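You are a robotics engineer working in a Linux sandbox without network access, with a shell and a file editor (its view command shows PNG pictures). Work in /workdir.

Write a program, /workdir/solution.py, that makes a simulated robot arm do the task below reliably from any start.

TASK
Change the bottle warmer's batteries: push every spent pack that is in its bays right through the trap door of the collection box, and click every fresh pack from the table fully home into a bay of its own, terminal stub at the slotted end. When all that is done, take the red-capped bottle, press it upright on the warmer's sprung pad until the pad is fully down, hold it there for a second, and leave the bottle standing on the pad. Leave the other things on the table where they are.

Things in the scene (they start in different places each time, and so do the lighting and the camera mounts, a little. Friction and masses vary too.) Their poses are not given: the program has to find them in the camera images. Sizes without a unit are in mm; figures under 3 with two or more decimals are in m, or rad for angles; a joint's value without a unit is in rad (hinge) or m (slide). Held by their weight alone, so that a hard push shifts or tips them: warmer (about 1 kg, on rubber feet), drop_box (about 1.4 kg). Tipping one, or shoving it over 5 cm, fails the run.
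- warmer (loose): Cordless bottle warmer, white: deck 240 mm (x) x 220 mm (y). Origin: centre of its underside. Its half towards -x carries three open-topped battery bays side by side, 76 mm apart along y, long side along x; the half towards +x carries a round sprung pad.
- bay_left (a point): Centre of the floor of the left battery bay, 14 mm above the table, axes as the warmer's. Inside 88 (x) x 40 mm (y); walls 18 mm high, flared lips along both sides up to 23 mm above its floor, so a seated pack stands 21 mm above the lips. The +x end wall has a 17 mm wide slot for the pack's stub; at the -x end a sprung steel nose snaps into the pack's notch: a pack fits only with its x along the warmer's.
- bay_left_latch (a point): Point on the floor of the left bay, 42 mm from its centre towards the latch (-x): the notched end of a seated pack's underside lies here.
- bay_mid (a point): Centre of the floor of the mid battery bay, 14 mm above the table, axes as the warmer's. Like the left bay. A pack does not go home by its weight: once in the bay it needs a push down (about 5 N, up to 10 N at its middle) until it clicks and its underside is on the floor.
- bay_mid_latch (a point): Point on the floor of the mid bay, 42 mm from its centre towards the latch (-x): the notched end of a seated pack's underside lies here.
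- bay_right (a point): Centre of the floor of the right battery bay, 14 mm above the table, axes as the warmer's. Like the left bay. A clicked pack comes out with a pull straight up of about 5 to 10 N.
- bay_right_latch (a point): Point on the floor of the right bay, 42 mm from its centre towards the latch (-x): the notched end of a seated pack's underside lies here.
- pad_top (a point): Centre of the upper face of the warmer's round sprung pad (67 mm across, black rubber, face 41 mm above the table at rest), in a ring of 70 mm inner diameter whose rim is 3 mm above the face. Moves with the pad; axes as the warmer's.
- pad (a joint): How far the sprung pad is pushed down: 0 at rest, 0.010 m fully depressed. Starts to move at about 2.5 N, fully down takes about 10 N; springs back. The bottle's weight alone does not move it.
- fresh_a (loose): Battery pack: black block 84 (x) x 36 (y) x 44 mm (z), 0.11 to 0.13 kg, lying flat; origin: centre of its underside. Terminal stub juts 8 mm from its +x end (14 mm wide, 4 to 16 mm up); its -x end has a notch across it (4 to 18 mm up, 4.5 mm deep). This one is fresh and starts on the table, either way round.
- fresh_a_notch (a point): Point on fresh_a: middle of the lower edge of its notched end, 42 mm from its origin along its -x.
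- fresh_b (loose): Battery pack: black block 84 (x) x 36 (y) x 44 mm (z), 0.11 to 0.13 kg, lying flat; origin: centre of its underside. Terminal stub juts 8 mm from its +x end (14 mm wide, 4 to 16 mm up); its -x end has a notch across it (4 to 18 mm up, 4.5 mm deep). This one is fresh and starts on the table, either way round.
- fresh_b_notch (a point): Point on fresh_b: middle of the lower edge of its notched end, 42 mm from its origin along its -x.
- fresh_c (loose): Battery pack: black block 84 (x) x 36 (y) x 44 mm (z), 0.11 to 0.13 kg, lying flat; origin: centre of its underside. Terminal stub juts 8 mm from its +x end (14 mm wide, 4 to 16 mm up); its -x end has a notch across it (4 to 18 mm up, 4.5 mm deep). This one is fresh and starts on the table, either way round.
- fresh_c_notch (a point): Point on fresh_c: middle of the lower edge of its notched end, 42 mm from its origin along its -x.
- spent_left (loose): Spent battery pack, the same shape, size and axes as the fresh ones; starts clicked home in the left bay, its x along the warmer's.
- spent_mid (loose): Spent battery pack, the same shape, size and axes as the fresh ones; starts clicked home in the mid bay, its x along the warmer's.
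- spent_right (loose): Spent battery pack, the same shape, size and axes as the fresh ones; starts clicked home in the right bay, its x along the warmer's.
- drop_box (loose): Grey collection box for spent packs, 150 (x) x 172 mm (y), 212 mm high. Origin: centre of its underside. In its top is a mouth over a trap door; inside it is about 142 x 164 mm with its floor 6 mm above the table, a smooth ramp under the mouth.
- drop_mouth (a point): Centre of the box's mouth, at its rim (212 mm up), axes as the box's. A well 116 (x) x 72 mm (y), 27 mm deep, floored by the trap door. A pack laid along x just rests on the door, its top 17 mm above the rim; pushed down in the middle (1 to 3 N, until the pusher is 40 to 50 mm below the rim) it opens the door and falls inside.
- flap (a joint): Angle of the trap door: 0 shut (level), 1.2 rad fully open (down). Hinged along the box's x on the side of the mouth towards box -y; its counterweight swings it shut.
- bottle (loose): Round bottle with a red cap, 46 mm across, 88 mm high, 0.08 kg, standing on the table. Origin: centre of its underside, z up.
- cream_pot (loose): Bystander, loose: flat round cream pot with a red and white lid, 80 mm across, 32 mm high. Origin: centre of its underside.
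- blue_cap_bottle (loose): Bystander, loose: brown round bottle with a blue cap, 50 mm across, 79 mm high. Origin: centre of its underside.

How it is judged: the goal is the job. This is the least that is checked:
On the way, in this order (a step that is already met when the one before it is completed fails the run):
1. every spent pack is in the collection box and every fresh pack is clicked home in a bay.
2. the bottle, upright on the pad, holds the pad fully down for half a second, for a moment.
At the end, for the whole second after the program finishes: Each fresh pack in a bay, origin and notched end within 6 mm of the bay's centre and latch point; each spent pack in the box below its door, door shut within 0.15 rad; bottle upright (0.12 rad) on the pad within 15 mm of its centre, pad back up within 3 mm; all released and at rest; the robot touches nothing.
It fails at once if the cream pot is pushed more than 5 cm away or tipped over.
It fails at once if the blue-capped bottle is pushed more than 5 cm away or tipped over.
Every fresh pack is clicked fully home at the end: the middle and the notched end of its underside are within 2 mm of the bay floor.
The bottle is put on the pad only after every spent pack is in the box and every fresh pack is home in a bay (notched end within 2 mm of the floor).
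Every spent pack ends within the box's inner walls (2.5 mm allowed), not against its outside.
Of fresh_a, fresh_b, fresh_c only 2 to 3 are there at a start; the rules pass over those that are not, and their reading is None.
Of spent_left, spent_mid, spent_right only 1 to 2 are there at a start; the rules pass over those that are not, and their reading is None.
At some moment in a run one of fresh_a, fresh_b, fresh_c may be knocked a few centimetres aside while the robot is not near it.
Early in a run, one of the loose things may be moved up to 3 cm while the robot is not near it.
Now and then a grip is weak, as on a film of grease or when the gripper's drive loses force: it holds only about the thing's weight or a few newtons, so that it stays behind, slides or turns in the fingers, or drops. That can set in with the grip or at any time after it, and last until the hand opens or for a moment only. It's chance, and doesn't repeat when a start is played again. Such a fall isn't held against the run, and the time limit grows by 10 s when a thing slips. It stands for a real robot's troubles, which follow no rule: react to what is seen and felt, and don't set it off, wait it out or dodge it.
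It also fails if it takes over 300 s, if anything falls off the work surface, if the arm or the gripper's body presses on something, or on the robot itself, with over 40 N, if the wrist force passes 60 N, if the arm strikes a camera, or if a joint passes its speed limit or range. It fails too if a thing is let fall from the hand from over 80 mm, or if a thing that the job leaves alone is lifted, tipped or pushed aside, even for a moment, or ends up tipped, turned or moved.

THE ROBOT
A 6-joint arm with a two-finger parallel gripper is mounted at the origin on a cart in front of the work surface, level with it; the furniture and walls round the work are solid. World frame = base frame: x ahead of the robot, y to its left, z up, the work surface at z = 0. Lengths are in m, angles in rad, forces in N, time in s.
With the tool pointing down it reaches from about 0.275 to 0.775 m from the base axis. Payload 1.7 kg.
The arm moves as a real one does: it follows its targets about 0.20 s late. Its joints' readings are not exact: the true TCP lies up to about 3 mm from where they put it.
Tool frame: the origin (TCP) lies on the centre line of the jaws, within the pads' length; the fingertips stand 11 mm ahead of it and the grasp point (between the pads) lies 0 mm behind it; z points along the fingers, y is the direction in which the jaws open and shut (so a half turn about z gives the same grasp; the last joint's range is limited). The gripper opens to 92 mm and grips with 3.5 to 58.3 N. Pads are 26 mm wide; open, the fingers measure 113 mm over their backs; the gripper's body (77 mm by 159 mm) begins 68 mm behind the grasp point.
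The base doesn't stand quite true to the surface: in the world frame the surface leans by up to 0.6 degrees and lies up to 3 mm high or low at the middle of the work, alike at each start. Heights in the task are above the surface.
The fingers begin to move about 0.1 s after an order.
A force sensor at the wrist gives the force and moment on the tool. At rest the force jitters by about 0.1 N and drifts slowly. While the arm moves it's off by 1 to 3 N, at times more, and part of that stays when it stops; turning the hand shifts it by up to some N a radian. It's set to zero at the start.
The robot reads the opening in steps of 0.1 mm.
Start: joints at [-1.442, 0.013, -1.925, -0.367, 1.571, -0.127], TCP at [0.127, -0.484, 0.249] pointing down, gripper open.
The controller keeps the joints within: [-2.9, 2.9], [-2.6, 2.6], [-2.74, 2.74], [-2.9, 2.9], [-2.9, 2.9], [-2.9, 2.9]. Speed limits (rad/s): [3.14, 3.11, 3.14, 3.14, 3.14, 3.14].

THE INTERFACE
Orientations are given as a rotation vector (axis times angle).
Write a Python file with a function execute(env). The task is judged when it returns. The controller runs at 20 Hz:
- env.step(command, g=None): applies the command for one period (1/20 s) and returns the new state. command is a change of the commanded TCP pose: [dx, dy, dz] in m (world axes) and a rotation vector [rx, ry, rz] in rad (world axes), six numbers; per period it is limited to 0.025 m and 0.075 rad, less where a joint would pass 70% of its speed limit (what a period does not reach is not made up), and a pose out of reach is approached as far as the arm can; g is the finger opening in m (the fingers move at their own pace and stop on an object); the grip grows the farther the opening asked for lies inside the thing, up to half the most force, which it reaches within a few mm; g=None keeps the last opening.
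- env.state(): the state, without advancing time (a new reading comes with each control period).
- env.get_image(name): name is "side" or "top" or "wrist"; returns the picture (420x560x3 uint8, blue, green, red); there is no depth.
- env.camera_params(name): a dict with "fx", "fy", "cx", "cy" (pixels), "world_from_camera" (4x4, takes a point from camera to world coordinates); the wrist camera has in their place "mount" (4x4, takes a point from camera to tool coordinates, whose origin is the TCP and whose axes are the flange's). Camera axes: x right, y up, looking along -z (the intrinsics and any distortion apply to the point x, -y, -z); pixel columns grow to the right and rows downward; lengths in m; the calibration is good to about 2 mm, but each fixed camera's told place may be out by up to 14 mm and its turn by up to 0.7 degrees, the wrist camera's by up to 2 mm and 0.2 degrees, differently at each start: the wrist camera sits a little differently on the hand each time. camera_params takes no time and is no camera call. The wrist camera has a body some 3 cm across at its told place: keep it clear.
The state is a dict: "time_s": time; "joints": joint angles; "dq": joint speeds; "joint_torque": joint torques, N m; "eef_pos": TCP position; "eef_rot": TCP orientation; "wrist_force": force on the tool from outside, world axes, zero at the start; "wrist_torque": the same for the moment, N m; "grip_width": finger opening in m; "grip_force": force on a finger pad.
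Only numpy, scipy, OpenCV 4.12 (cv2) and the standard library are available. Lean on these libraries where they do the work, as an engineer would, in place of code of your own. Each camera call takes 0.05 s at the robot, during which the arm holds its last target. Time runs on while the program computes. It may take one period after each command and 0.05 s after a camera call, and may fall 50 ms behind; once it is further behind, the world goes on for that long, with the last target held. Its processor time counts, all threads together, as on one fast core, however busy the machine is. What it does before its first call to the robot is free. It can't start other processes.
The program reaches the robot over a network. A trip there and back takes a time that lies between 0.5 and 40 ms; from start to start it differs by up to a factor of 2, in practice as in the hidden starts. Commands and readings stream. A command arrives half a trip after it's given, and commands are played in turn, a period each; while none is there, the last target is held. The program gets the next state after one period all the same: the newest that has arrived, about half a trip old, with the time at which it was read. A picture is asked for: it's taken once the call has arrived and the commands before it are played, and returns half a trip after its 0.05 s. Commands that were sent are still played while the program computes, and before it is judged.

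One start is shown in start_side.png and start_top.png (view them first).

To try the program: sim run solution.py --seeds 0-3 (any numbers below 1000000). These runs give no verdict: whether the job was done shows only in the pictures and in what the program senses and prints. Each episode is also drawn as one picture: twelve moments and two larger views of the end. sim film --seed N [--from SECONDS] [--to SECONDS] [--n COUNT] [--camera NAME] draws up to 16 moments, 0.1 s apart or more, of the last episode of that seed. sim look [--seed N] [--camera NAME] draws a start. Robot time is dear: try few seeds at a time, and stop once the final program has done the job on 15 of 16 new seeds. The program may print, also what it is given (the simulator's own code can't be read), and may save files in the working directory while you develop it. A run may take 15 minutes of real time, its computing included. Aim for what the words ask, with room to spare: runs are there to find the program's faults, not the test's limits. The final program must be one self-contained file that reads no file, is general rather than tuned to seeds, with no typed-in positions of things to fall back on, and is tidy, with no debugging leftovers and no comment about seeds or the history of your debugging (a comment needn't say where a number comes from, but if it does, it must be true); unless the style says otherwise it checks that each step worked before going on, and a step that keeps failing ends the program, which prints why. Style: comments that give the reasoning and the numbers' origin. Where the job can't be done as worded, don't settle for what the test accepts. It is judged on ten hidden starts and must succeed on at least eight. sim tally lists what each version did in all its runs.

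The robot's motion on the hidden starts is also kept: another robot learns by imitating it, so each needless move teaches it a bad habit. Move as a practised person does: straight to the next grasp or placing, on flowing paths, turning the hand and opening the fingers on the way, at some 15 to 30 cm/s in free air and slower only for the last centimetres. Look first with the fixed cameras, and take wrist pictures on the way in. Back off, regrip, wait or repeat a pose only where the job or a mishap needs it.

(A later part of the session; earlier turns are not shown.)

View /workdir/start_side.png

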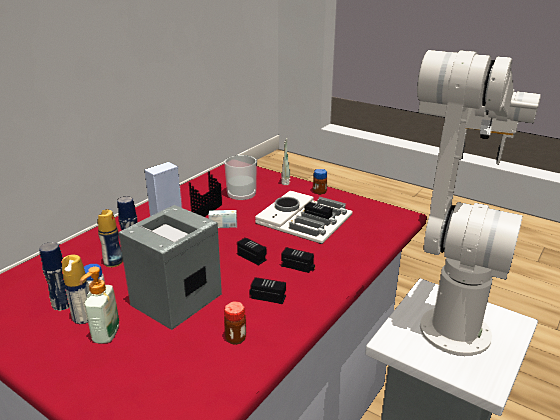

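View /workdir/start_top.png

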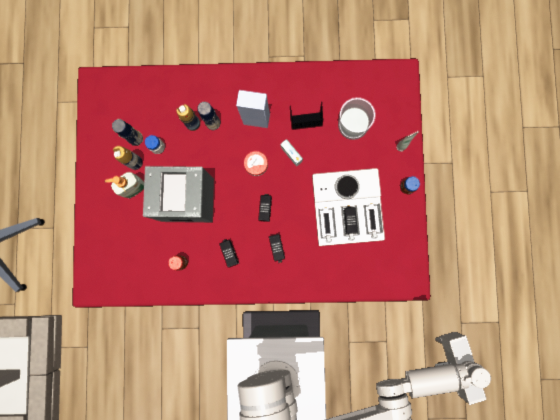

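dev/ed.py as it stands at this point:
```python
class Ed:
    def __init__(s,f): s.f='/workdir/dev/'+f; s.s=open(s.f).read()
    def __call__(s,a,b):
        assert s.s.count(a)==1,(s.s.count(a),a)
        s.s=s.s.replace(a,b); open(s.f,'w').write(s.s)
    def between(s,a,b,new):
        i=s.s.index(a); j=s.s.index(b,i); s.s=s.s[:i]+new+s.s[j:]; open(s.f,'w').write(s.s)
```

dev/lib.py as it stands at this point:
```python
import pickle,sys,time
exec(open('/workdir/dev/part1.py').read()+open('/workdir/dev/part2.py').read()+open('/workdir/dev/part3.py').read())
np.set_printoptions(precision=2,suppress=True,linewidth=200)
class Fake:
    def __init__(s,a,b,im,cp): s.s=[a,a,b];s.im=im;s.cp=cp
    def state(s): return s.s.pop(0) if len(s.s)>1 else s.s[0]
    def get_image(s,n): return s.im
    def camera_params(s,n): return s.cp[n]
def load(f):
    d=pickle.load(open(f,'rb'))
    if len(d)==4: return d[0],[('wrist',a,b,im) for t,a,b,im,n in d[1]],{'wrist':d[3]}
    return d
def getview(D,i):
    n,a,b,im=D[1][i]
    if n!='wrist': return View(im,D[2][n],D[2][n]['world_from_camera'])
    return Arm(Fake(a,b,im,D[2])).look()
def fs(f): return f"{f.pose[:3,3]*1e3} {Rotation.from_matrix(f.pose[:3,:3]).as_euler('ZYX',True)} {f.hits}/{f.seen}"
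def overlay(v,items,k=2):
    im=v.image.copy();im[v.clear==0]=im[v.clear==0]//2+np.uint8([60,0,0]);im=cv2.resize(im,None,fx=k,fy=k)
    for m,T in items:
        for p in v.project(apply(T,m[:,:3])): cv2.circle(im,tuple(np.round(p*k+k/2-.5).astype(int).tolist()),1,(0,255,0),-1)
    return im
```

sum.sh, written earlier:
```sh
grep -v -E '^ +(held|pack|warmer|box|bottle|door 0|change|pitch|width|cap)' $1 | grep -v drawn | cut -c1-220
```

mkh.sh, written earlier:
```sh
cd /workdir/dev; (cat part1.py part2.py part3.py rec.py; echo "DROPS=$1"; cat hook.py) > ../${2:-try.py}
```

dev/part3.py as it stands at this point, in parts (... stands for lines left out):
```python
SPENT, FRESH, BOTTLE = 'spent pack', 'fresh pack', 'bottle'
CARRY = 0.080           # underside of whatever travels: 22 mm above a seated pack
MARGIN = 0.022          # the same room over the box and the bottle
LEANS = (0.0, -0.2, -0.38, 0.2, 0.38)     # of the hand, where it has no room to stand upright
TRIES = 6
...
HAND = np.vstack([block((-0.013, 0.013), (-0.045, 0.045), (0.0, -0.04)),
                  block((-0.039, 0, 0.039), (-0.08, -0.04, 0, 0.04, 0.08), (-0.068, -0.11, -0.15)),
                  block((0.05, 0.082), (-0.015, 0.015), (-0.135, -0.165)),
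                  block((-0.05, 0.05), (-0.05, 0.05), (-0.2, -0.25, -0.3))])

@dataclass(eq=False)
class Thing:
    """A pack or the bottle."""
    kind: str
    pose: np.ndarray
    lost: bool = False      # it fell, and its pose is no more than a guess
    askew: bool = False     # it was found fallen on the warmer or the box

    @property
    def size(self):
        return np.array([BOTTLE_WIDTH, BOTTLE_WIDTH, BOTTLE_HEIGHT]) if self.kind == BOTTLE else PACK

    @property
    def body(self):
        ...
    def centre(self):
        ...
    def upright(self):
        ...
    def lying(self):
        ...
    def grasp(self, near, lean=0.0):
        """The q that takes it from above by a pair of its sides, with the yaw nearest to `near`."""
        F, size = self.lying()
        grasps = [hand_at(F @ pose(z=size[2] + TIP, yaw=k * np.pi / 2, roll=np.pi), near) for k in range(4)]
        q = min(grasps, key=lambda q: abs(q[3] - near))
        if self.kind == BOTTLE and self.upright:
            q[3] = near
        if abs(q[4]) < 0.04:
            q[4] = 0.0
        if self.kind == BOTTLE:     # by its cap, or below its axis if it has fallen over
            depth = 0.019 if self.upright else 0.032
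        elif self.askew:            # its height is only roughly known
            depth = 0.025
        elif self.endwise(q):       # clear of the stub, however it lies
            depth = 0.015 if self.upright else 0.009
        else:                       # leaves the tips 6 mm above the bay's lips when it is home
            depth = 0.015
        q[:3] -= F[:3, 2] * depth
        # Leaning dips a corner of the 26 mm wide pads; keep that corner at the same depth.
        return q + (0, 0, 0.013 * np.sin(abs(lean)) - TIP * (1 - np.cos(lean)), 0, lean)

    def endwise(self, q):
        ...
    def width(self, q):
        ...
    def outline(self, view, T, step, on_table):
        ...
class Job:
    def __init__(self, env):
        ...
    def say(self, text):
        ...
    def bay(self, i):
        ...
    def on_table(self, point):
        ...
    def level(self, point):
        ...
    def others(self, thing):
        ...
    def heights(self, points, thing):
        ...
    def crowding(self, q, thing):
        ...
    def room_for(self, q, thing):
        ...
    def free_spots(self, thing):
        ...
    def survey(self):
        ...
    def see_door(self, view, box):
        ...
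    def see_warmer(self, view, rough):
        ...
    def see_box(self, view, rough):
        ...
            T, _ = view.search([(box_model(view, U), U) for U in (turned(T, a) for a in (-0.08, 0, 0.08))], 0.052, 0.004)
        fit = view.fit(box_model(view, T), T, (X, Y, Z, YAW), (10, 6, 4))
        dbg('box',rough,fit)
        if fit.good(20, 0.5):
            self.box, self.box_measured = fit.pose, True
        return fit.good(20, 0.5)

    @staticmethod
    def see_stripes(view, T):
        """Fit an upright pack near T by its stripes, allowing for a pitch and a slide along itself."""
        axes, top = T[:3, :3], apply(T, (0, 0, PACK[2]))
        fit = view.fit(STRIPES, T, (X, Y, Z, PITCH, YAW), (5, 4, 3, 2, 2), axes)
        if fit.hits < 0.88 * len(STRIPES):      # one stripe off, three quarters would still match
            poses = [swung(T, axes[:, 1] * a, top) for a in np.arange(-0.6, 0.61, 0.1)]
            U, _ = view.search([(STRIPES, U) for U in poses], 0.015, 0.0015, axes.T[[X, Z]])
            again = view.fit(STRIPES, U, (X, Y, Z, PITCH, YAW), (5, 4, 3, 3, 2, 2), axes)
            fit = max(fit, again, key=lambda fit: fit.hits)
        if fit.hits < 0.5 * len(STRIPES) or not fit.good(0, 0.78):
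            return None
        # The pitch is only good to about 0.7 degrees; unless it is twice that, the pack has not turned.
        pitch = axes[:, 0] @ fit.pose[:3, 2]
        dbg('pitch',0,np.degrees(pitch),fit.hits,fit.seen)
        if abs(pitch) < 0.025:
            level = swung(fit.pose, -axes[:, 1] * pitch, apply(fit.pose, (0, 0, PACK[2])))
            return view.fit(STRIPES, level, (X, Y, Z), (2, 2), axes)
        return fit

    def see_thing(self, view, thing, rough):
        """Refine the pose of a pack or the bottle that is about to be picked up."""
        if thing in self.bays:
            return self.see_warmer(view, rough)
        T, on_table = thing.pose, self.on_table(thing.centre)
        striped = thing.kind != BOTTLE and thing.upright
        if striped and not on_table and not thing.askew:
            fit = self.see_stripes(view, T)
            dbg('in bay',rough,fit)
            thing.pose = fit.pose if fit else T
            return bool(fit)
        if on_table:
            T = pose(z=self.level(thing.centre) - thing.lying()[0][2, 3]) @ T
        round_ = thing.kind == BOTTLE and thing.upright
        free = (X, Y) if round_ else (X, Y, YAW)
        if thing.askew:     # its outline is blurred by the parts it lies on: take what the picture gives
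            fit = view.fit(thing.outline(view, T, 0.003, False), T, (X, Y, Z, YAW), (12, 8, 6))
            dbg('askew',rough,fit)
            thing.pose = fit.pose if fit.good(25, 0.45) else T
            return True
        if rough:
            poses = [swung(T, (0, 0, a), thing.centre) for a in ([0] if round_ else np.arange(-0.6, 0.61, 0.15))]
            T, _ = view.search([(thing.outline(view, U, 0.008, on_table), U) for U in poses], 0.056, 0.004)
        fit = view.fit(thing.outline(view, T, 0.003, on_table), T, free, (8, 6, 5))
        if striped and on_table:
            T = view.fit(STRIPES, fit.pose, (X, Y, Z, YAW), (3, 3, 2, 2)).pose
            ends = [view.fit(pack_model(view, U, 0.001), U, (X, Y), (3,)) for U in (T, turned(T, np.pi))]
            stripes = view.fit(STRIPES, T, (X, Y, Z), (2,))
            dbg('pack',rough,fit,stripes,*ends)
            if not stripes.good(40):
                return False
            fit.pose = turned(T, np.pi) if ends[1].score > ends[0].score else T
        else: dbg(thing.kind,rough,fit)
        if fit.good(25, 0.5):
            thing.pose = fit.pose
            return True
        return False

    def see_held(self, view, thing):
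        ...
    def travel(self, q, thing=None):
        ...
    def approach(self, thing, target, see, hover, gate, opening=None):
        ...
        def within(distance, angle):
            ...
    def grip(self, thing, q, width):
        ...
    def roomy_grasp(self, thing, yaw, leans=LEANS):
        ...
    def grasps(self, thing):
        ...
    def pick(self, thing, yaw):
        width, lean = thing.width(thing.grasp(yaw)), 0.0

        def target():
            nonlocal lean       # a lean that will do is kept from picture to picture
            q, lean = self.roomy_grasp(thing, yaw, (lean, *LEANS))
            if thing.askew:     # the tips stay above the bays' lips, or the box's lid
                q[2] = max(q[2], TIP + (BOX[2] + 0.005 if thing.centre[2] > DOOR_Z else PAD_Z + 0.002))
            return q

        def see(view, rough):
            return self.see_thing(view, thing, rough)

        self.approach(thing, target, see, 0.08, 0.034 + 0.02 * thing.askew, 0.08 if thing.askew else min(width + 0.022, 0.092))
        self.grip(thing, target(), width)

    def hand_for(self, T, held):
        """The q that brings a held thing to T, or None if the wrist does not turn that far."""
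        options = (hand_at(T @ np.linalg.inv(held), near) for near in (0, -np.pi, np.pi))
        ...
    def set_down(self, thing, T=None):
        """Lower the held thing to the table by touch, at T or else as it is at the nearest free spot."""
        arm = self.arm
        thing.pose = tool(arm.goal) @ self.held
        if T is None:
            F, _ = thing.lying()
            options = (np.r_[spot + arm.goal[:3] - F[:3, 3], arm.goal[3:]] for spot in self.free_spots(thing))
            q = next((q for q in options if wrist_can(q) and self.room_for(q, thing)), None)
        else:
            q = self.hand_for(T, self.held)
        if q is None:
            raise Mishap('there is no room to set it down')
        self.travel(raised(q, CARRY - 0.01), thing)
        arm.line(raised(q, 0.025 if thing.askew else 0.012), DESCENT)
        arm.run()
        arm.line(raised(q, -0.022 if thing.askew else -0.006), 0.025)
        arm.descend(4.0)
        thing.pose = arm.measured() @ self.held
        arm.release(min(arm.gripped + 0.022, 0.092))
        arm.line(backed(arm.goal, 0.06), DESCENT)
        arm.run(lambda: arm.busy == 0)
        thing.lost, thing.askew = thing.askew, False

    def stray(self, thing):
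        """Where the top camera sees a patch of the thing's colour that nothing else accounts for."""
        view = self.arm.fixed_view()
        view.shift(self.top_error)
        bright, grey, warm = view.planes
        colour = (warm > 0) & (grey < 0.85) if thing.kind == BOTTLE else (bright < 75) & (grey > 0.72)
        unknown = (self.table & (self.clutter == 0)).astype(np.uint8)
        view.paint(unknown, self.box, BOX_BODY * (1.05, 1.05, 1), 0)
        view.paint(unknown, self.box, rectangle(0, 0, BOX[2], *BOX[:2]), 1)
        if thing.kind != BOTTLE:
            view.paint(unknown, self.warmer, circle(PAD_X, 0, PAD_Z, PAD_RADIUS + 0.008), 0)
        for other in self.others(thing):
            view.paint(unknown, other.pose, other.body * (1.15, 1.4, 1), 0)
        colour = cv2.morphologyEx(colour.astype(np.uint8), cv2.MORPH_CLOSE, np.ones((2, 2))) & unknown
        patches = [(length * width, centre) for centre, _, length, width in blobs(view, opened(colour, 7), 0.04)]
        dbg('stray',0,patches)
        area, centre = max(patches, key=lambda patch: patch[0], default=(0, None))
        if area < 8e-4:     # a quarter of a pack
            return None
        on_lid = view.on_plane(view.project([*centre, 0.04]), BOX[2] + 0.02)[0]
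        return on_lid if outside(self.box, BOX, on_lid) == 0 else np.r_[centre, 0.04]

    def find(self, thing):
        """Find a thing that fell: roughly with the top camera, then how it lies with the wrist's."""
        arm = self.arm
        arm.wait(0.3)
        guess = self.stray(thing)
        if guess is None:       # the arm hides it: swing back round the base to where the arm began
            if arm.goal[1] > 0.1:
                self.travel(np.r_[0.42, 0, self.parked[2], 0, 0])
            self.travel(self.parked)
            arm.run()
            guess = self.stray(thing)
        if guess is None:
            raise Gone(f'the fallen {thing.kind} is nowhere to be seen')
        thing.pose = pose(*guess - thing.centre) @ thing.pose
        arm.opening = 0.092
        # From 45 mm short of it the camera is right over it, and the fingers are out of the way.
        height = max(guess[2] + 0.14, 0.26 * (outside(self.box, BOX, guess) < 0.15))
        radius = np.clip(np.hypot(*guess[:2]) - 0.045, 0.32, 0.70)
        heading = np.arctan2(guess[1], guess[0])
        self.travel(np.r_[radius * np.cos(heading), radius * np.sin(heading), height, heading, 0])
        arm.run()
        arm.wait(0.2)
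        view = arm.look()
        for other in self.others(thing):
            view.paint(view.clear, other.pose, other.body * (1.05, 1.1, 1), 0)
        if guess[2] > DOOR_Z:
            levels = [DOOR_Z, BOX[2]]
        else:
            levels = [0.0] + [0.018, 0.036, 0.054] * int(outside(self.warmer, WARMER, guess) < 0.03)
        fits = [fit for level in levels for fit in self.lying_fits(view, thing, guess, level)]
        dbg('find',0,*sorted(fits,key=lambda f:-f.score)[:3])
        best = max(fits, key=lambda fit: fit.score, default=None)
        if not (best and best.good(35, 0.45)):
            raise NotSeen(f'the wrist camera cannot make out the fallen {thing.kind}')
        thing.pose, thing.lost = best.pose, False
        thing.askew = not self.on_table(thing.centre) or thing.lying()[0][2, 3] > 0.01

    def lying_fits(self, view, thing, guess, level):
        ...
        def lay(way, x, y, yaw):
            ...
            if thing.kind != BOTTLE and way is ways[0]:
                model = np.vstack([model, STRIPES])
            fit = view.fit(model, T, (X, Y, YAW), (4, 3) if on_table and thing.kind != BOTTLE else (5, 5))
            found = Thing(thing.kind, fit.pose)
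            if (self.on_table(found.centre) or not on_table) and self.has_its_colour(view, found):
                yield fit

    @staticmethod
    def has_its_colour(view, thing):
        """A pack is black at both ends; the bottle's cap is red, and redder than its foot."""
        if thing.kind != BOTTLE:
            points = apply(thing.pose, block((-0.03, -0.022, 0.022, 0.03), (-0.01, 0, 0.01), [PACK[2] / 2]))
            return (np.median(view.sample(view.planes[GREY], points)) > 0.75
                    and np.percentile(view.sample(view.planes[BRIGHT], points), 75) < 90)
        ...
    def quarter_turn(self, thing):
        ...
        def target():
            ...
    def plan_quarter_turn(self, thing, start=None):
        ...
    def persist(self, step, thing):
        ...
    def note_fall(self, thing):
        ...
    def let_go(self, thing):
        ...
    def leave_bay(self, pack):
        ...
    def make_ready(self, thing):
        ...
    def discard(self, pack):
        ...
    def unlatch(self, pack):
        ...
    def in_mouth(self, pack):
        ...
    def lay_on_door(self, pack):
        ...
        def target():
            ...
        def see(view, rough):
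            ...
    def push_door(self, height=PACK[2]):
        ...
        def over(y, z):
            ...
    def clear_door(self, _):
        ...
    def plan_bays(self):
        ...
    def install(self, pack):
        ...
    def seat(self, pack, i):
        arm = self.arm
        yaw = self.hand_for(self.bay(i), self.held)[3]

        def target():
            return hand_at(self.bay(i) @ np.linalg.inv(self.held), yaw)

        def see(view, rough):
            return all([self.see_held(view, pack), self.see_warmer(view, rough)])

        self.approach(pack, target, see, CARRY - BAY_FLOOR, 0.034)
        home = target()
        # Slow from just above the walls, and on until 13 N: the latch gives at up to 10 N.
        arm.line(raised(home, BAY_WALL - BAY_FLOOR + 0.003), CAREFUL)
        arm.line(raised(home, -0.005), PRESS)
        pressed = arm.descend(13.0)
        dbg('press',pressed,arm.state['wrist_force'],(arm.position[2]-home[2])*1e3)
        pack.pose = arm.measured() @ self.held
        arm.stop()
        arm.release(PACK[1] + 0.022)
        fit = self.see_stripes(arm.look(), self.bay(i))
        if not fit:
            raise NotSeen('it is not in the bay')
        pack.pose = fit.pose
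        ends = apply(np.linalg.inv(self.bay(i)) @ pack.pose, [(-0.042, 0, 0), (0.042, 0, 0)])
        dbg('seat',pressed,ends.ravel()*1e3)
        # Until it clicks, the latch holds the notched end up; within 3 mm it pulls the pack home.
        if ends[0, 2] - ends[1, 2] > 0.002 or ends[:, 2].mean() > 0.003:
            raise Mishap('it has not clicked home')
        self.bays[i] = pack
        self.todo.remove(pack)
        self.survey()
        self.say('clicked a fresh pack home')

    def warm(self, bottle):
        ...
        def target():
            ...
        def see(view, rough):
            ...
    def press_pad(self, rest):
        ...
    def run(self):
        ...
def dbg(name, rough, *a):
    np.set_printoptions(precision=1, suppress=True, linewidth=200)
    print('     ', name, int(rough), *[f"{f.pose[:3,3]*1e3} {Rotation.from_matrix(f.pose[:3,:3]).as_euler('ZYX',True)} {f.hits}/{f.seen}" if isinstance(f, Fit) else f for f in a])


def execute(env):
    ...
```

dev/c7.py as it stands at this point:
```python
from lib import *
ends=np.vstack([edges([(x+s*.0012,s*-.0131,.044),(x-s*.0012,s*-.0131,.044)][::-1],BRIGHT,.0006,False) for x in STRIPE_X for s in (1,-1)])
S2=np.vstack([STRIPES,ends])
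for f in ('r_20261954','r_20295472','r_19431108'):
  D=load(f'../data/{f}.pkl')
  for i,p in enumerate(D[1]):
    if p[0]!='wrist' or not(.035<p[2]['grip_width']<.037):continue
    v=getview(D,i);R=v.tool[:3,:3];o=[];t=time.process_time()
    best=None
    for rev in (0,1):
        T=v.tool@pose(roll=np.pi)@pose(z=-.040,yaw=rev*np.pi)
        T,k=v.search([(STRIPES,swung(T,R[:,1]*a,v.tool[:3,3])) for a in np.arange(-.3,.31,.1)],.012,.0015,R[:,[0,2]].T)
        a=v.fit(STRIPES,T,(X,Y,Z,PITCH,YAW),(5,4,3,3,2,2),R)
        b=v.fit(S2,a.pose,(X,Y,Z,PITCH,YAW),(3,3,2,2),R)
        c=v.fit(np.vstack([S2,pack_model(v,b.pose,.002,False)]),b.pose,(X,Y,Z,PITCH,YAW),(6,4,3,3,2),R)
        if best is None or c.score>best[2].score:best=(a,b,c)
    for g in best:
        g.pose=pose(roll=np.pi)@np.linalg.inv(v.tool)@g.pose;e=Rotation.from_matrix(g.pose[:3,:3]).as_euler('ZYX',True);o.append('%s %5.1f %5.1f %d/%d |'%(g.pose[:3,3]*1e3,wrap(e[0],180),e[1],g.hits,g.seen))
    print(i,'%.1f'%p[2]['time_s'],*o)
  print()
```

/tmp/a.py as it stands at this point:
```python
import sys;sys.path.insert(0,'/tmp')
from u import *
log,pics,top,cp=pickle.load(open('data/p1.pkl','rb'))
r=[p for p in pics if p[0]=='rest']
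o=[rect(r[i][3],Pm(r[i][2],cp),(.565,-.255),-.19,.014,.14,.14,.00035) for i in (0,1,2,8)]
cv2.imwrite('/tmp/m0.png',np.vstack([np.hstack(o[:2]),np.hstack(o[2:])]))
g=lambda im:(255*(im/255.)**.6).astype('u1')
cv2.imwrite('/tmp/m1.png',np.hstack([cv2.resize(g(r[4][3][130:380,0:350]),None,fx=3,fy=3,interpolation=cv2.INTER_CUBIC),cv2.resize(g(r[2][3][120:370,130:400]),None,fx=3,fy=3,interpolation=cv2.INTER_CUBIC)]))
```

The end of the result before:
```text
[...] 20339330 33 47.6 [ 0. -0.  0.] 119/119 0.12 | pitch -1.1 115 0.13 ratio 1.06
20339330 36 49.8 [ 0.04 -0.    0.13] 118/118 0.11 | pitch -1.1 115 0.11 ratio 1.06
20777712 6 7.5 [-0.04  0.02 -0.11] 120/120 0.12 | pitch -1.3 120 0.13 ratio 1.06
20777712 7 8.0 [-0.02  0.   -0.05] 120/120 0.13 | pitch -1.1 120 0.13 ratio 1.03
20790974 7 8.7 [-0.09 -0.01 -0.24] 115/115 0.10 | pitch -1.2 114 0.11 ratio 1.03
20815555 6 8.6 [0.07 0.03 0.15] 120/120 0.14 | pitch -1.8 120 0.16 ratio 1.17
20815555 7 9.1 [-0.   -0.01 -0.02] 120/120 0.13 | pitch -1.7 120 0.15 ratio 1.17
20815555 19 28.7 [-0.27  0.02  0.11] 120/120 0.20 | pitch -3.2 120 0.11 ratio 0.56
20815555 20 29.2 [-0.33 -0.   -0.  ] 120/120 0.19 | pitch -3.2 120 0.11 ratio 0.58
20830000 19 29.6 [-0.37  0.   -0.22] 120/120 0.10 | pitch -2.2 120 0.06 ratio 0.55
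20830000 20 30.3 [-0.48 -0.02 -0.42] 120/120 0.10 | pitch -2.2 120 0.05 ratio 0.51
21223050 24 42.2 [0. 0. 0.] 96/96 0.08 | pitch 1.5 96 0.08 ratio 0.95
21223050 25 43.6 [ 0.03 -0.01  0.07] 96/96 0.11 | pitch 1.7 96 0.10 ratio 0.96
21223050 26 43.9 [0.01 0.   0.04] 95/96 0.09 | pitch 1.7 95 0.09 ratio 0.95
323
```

```bash
cd /workdir/dev; python3 - <<'E'
from ed import Ed
r=Ed('part3.py')
r.between("        axes, top = T[:3, :3], apply(T, (0, 0, PACK[2]))","    def see_thing",'''        axes, top = T[:3, :3], apply(T, (0, 0, PACK[2]))
        fit = view.fit(STRIPES, T, (X, Y, Z, YAW), (6, 4, 3, 2, 2), axes)
        start = fit.pose
        if fit.misfit > 0.25:       # it has moved or turned by more than a fit can follow
            poses = [swung(T, axes[:, 1] * a, top) for a in np.arange(-0.6, 0.61, 0.1)]
            start, _ = view.search([(STRIPES, U) for U in poses], 0.015, 0.0015, axes.T[[X, Z]])
            start = view.fit(STRIPES, start, (X, Y, Z, PITCH, YAW), (6, 5, 4, 3), axes).pose
        pitched = view.fit(STRIPES, start, (X, Y, Z, PITCH, YAW), (2, 2, 2), axes)
        # A shadow across a stripe can pass for 2 degrees of pitch, but only a true pitch fits much better.
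        dbg('pitch',0,np.degrees(axes[:, 0] @ pitched.pose[:3, 2]).round(1),fit.hits,fit.seen,round(fit.misfit,2),round(pitched.misfit,2))
        if pitched.misfit < 0.7 * fit.misfit:
            fit = pitched
        return fit if fit.good(60, 0.78) else None      # one stripe off, three quarters would still match

''')
r("if ends[0, 2] - ends[1, 2] > 0.002 or","if abs(ends[0, 2] - ends[1, 2]) > 0.0025 or")
r("""        elif self.askew:            # its height is only roughly known
            depth = 0.025
""","")
r("""        if self.kind == BOTTLE:     # by its cap""","""        if self.askew:              # how it lies is only roughly known: straight down to its middle
            return np.r_[self.centre + (0, 0, 0.006), q[3], lean]
        if self.kind == BOTTLE:     # by its cap""")
r("# it was found fallen on the warmer or the box","# it fell, and does not lie flat on the table")
r("""        patches = [(length * width, centre) for centre, _, length, width in blobs(view, opened(colour, 7), 0.04)]
""","""        # Opening clears away the bays' strips and walls; closing joins a pack across its stripes.
        colour = cv2.morphologyEx(opened(colour, 7), cv2.MORPH_CLOSE, np.ones((13, 13)))
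        patches = [(length * width, centre) for centre, _, length, width in blobs(view, colour, 0.04)]
""")
r("        colour = cv2.morphologyEx(colour.astype(np.uint8), cv2.MORPH_CLOSE, np.ones((2, 2))) & unknown\n","        colour = colour & unknown\n")
r("area < 8e-4:     # a quarter of a pack","area < 1e-3:     # a third of a pack")
r.between("        fits = [fit for level in levels","    @staticmethod\n    def has_its_colour",'''        fits = [fit for level in levels for fit in self.lying_fits(view, thing, guess, level, [0.0])]
        best = max(fits, key=lambda fit: fit.score, default=None)
        dbg('find',0,*sorted(fits,key=lambda f:-f.score)[:3])
        flat = bool(best and best.good(35, 0.75))
        if not flat:        # it may lean on something
            fits += [fit for level in levels for fit in self.lying_fits(view, thing, guess, level, [-0.7, -0.35, 0.35, 0.7])]
            best = max(fits, key=lambda fit: fit.score, default=None)
            dbg('find tilted',0,*sorted(fits,key=lambda f:-f.score)[:3])
        if not (best and best.good(30, 0.45)):
            raise NotSeen(f'the wrist camera cannot make out the fallen {thing.kind}')
        thing.pose, thing.lost = best.pose, False
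        thing.askew = not (flat and self.on_table(thing.centre) and thing.lying()[0][2, 3] < 0.01)

    def lying_fits(self, view, thing, guess, level, tilts):
        """Fits of the thing lying in each way it can, `level` above the table, near the guess."""
        on_table, size, floor = level == 0, thing.size, self.level(guess) + level
        if thing.kind == BOTTLE:
            ways = [pose(pitch=np.pi / 2), pose()]
        else:
            ways = [pose(), pose(roll=np.pi / 2), pose(pitch=-np.pi / 2), pose(roll=np.pi), pose(roll=-np.pi / 2)]
        flat = tilts == [0.0]

        def lay(way, x, y, yaw, tilt):
            turn = pose(yaw=yaw, pitch=tilt) @ way
            return pose(x, y, floor + np.abs(turn[2, :3]) @ size / 2) @ turn @ pose(z=-size[2] / 2)

        # The first three ways cover the shapes; the others differ from them only in the stub.
        tries = list(itertools.product(ways[:3 if flat else 1], np.arange(0, np.pi, 0.17), tilts))
        poses = [lay(way, *guess[:2], yaw, tilt) for way, yaw, tilt in tries]
        T, i = view.search([(thing.outline(view, U, 0.008, on_table), U) for U in poses], 0.04, 0.004)
        centre, (_, yaw, tilt) = apply(T, (0, 0, size[2] / 2)), tries[i]
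        free = (X, Y, YAW) if on_table and flat else range(6)
        for way, (turn, sign) in itertools.product(ways, ((0, 1), (np.pi, -1))):
            T = lay(way, *centre[:2], yaw + turn, sign * tilt)
            T = view.fit(thing.outline(view, T, 0.004, on_table), T, (X, Y, YAW), (10, 6)).pose
            T = view.fit(thing.outline(view, T, 0.004, on_table), T, free, (6, 5, 4)).pose
            model = thing.outline(view, T, 0.002, on_table)
            if thing.kind != BOTTLE and way is ways[0]:
                model = np.vstack([model, STRIPES])
            fit = view.fit(model, T, (X, Y, YAW), (5, 5) if thing.kind == BOTTLE else (4, 3))
            found = Thing(thing.kind, fit.pose)
            if (self.on_table(found.centre) or not on_table) and self.has_its_colour(view, found):
                yield fit

''')
r("thing.outline(view, T, 0.003, False), T, (X, Y, Z, YAW), (12, 8, 6))","thing.outline(view, T, 0.003, False), T, (X, Y, Z, YAW), (8, 6, 5))")
r("thing.pose = fit.pose if fit.good(25, 0.45) else T","thing.pose = fit.pose if fit.good(25, 0.6) else T")
r("Rotation.from_matrix(f.pose[:3,:3]).as_euler('ZYX',True)","Rotation.from_matrix(f.pose[:3,:3]@pose(pitch=1e-3)[:3,:3]).as_euler('ZYX',True)")
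E
cat > c10.py <<'E'
from lib import *
ims=[]
for f,i,g,oth in (('r_21163659',7,(.555,-.03,.04),[pose(.583,.018,0,-.26)]),('r_20962066',-3,(.5,-.26,.04),[])):
    D=load(f'../data/{f}.pkl');v=getview(D,i);j=Job.__new__(Job);j.warmer=pose(.570,-.2175,.001,-.095);j.box=pose(.615,.265,-.002,-.15)
    th=Thing(SPENT,pose());g=np.array(g);t=time.process_time()
    for o in oth: v.paint(v.clear,o,PACK_BODY*(1.05,1.1,1),0)
    lv=[0.0]+[.018,.036,.054]*int(outside(j.warmer,WARMER,g)<.03)
    for tl in ([0.0],[-.7,-.35,.35,.7]):
        fits=sorted([x for l in lv for x in j.lying_fits(v,th,g,l,tl)],key=lambda f:-f.score)
        print(f,time.process_time()-t,*[fs(x) for x in fits[:2]])
        ims.append(overlay(v,[(pack_model(v,x.pose,.002),x.pose) for x in fits[:1]],2)[:600])
cv2.imwrite('/tmp/m0.png',cv2.resize(np.vstack([np.hstack(ims[:2]),np.hstack(ims[2:])]),None,fx=.8,fy=.8))
E
OMP_NUM_THREADS=1 python3 c10.py 2>&1 | grep -v -i gimbal
```

View /tmp/m0.png

```text
r_21163659 0.17065136999999997 [565.7  -17.03  41.85] [ 69.36 -90.     0.  ] 46/79 [550.35 -57.83  41.85] [-110.54  -90.      0.  ] 45/79
r_21163659 0.385427261 [583.1  -25.71  14.85] [ 68.68  35.6  -91.21] 82/105 [580.65 -31.91  12.21] [-112.18  -50.26   92.61] 85/119
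r_20962066 0.744494405 [ 512.46 -232.01   37.01] [176.77   4.98 -91.85] 90/166 [ 517.15 -231.51   31.56] [ -3.23 -11.5   81.34] 91/171
r_20962066 1.6773421379999998 [ 504.23 -250.67  108.9 ] [  70.15  -48.32 -168.74] 94/130 [ 504.23 -250.67  108.9 ] [-109.85   48.32  168.74] 94/130
```

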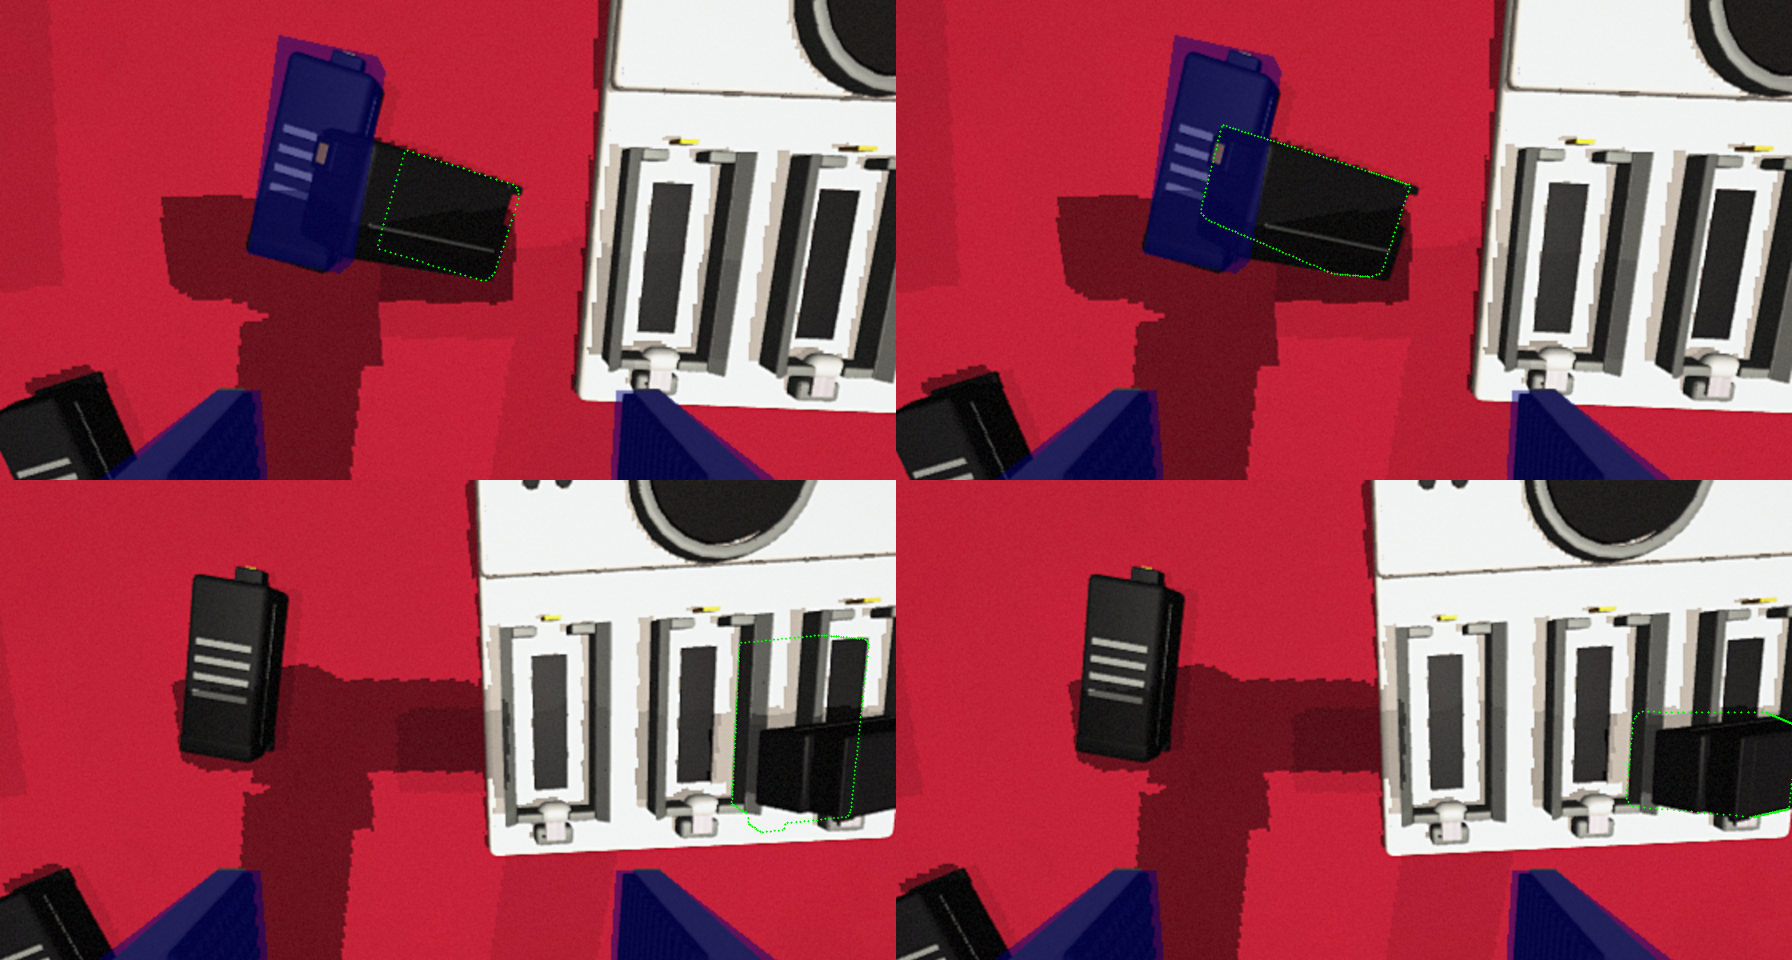

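```bash
cd /workdir/dev; python3 - <<'E'
from ed import Ed
r=Ed('part3.py')
r("""        \"\"\"Where the top camera sees a patch of the thing's colour that nothing else accounts for.\"\"\"""","""        \"\"\"A patch of the thing's colour in the top picture that nothing else accounts for.

        Returns its place and the yaws that the thing may have, or None.
        \"\"\"""")
r.between("        patches = [(length * width, centre)","    def find(self",'''        patches = [patch for patch in blobs(view, colour, 0.04) if patch[2] * patch[3] > 1e-3]     # a third of a pack
        dbg('stray',0,patches)
        if not patches:
            return None
        centre, yaw, length, width = max(patches, key=lambda patch: patch[2] * patch[3])
        spread = 0.35 if length > max(0.07, 1.5 * width) else np.pi / 2
        on_lid = view.on_plane(view.project([*centre, 0.04]), BOX[2] + 0.02)[0]
        place = on_lid if outside(self.box, BOX, on_lid) == 0 else np.r_[centre, 0.04]
        return place, yaw + np.arange(-spread, spread, 0.17)

''')
r("""        guess = self.stray(thing)
        if guess is None:       # the arm""","""        stray = self.stray(thing)
        if stray is None:       # the arm""")
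r("""            guess = self.stray(thing)
        if guess is None:
            raise Gone(f'the fallen {thing.kind} is nowhere to be seen')
""","""            stray = self.stray(thing)
        if stray is None:
            raise Gone(f'the fallen {thing.kind} is nowhere to be seen')
        guess, yaws = stray
""")
r.s=r.s.replace("self.lying_fits(view, thing, guess, level, [","self.lying_fits(view, thing, guess, level, yaws, [")
r("def lying_fits(self, view, thing, guess, level, tilts):","def lying_fits(self, view, thing, guess, level, yaws, tilts):")
r("np.arange(0, np.pi, 0.17), tilts))","yaws, tilts))")
r("""            model = thing.outline(view, T, 0.002, on_table)
            if thing.kind""","""            ray = centre - view.eye     # a picture tells distance poorly: slide it until it rests on the level
            T = pose(*ray * (floor - apply(T, thing.body)[:, 2].min()) / ray[2]) @ T
            model = thing.outline(view, T, 0.002, on_table)
            if thing.kind""")
r("""            if thing.askew:     # the tips stay above the bays' lips, or the box's lid
                q[2] = max(q[2], TIP + (BOX[2] + 0.005 if thing.centre[2] > DOOR_Z else PAD_Z + 0.002))
""","""            if thing.askew and outside(self.warmer, WARMER, thing.centre) < 0.01:
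                q[2] = self.warmer[2, 3] + PAD_Z + 0.004 + TIP      # as deep as the pad's ring allows
            elif thing.askew and thing.centre[2] > DOOR_Z:
                q[2] = self.box[2, 3] + BOX[2] + 0.004 + TIP
""")
r("0.08, 0.034 + 0.02 * thing.askew, 0.08 if","0.09 if thing.askew else 0.08, 0.06 if thing.askew else 0.034, 0.08 if")
r("        arm.line(raised(q, 0.025 if thing.askew else 0.012), DESCENT)","        arm.line(raised(q, 0.03 if thing.askew else 0.012), DESCENT)")
r("        arm.line(raised(q, -0.022 if thing.askew else -0.006), 0.025)","        arm.line(raised(q, TIP + 0.004 - q[2] if thing.askew else -0.006), 0.025)")
r("(X, Y, Z, YAW), (8, 6, 5))","(X, Y, YAW), (8, 6, 5))")
E
cat > topple.py <<'E'


_run=Job.run
def _topple(self):
    arm=self.arm
    if 'pack' in TOPPLE:
        pack=min((p for p in self.todo if p.kind==FRESH),key=lambda p:gap(p.centre,(.45,0)))
        yaw=wrap(yaw_of(pack.pose),np.pi)-np.pi/2*SIGN
        self.approach(pack,lambda:pack.grasp(yaw),lambda v,r:self.see_thing(v,pack,r),.08,.034,.092)
        self.grip(pack,pack.grasp(yaw),.084)
        q=arm.goal; arm.line(raised(q,.05),.1); arm.line(q+(0,0,.03,0,-1.1),.1); arm.run(); arm.wait(.4)
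        arm.release(.092); arm.wait(.3); arm.line(raised(q,.14),.1); arm.run(); pack.lost=True
        self.say('toppled pack'); self.persist(self.make_ready,pack); self.say('righted')
    if 'bottle' in TOPPLE:
        b=self.bottle; self.pick(b,BYAW); q=arm.goal
        arm.line(raised(q,.03),.1); arm.line(q+(-.02,-.05,-.01,0,-.7),.1); arm.run(); arm.wait(.4)
        arm.release(.092); arm.wait(.3); arm.line(raised(q,.12),.1); arm.run(); b.lost=True
        self.say('toppled bottle'); self.persist(self.make_ready,b); self.say('righted'); self.persist(self.warm,b)
    if 'go' in TOPPLE: _run(self)
Job.run=_topple
E
cat > mkt.sh <<'E'
cd /workdir/dev; (cat part1.py part2.py part3.py rec.py; echo "$1"; cat topple.py) > ../$2
E
sh mkt.sh "TOPPLE='pack go';SIGN=1" tryA.py; sh mkt.sh "TOPPLE='bottle';BYAW=-.8" tryB.py;  sh mkh.sh "[(0,0.06)]" tryC.py; cd ..; (sim run tryA.py --seeds 12 > log3.txt & sim run tryB.py --seeds 15 > log4.txt & sim run tryC.py --seeds 5 > log5.txt; wait); for i in 3 4 5; do sh dev/sum.sh log$i.txt; done
```

```text
seed 12: ran (106.49 s, 0.69 s of it while the program computed)
  peaks (forces smoothed over 0.04 s; joint_speed as a share of its limit): {'wrist_N': 30.96, 'joint_speed': 0.62}
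  printed:
      0.2 s  2 spent and 2 fresh packs
      8.9 s  toppled pack
          stray 0 []
          stray 0 [(array([0.5, 0. ]), np.float64(0.02520036363255115), 0.07477805018424988, 0.02607995644211769)]
          find 0
          find tilted 0
     14.7 s  fresh pack: the wrist camera cannot make out the fallen fresh pack
          stray 0 []
          stray 0 [(array([0.5, 0. ]), np.float64(0.02743717551864932), 0.07876527309417725, 0.026159731671214104)]
          find 0 [569.8  26.5  42. ] [  3.1 -89.9   0. ] 57/79 [526.2  24.1  42. ] [-176.9  -89.9    0. ] 55/79 [547.7  47.3  18. ] [-176.9    0.   -90. ] 78/139
          find tilted 0 [512.8  21.6  59. ] [  8.9 -55.  173.3] 122/163 [546.7  27.5  35.8] [ -2.1 -56.1   5.1] 120/164 [569.8  26.5  42. ] [  3.1 -89.9   0. ] 57/79
          askew 1 [514.1  20.5  46.9] [  9.7 -55.  173.3] 76/110
          askew 0 [518.8  21.   46.9] [ 10.  -55.  173.3] 83/110
          stray 0 []
          stray 0 [(array([0.6, 0. ]), np.float64(0.08805034742182449), 0.07879424095153809, 0.026778480038046837)]
          find 0 [547.1   6.9  18. ] [  3.2   0.  -90. ] 131/140 [547.1   7.1  18. ] [-176.3    0.    90. ] 116/138 [544.1  50.7  18. ] [-176.4    0.   -90. ] 106/138
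          fresh pack 1 [547.2   7.2  18. ] [  3.3   0.  -90. ] 92/96
          fresh pack 0 [546.9   7.3  18. ] [  3.7   0.  -90. ] 113/118
     38.2 s  fresh pack: it slipped out of the fingers
          fresh pack 1 [546.6   9.7  18. ] [  3.7   0.  -90. ] 91/104
          fresh pack 0 [546.7   9.6  18. ] [  3.8   0.  -90. ] 109/117
          fresh pack 0 [569.   10.3  18.1] [ 49.6  -0.1 -90.1] 111/116
          fresh pack 0 [568.3   9.8  18.1] [ 49.3  -0.1 -90.1] 112/116
     53.3 s  righted
          door depth 0 37.138529777840986
     65.1 s  pushed a spent pack through the door
          press 1 [-5.5  2.2 17.6] -0.7565966574920729
          seat 1 [-40.7  -0.6  -0.8  43.3  -0.5  -0.8]
     72.5 s  clicked a fresh pack home
          door depth 0 36.99363306598061
     83.6 s  pushed a spent pack through the door
          press 1 [-6.   3.9 18.8] 0.09893941381671628
          seat 1 [-40.5  -0.7   0.3  43.5  -0.5   0.3]
     92.8 s  clicked a fresh pack home
          pad 0 20.177076207029923 -7.95248199758132
    104.9 s  the bottle stands on the pad
    /workdir/data/r_21503779.pkl
1 run
seed 15: ran (33.94 s, 0.19 s of it while the program computed)
  peaks (forces smoothed over 0.04 s; joint_speed as a share of its limit): {'wrist_N': 22.58, 'joint_speed': 0.43}
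  printed:
      0.2 s  1 spent and 2 fresh packs
      9.7 s  toppled bottle
          stray 0 [(array([0.4, 0.3]), np.float64(2.357340781304542), 0.08922671526670456, 0.0431646928191185)]
          find 0 [427.7 217.5  23. ] [ -45.2   89.9 -180. ] 114/140 [401.1 246.1  -6. ] [134.5   0.1   0. ] 18/90 [401.1 246.1  -6. ] [-45.5   0.1   0. ] 18/90
     21.6 s  righted
          pad 0 16.923332274899103 -9.107001245632851
     32.5 s  the bottle stands on the pad
    /workdir/data/r_21422706.pkl
1 run
seed 5: ran (15.61 s, 0.28 s of it while the program computed)
  peaks (forces smoothed over 0.04 s; joint_speed as a share of its limit): {'wrist_N': 21.05, 'joint_speed': 0.37}
  printed:
      0.3 s  1 spent and 2 fresh packs
       INJECT (0, 0.06) 5.6583 [ 0.5 -0.2  0.1]
      5.8 s  spent pack: the grip has gone weak
      6.1 s  spent pack: it slipped out of the fingers
          stray 0 [(array([ 0.5, -0. ]), np.float64(2.5327809789083378), 0.07755175977945328, 0.04337712377309799)]
          find 0 [521.7   0.4  17.9] [145.9  -0.  -90. ] 110/133 [520.3   1.3  17.9] [-33.9   0.   90. ] 98/133 [497.3 -35.9  17.9] [-34.1   0.  -90. ] 98/139
          spent pack 1 [522.2  -0.2  17.9] [145.5   0.  -90. ] 86/92
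          spent pack 0 [520.3  -0.   17.9] [145.4   0.  -90. ] 94/111
     10.7 s  spent pack: the fingers came down on something
          stray 0 []
          stray 0 []
    Stopped: the fallen spent pack is nowhere to be seen
    /workdir/data/r_21387145.pkl
1 run
```

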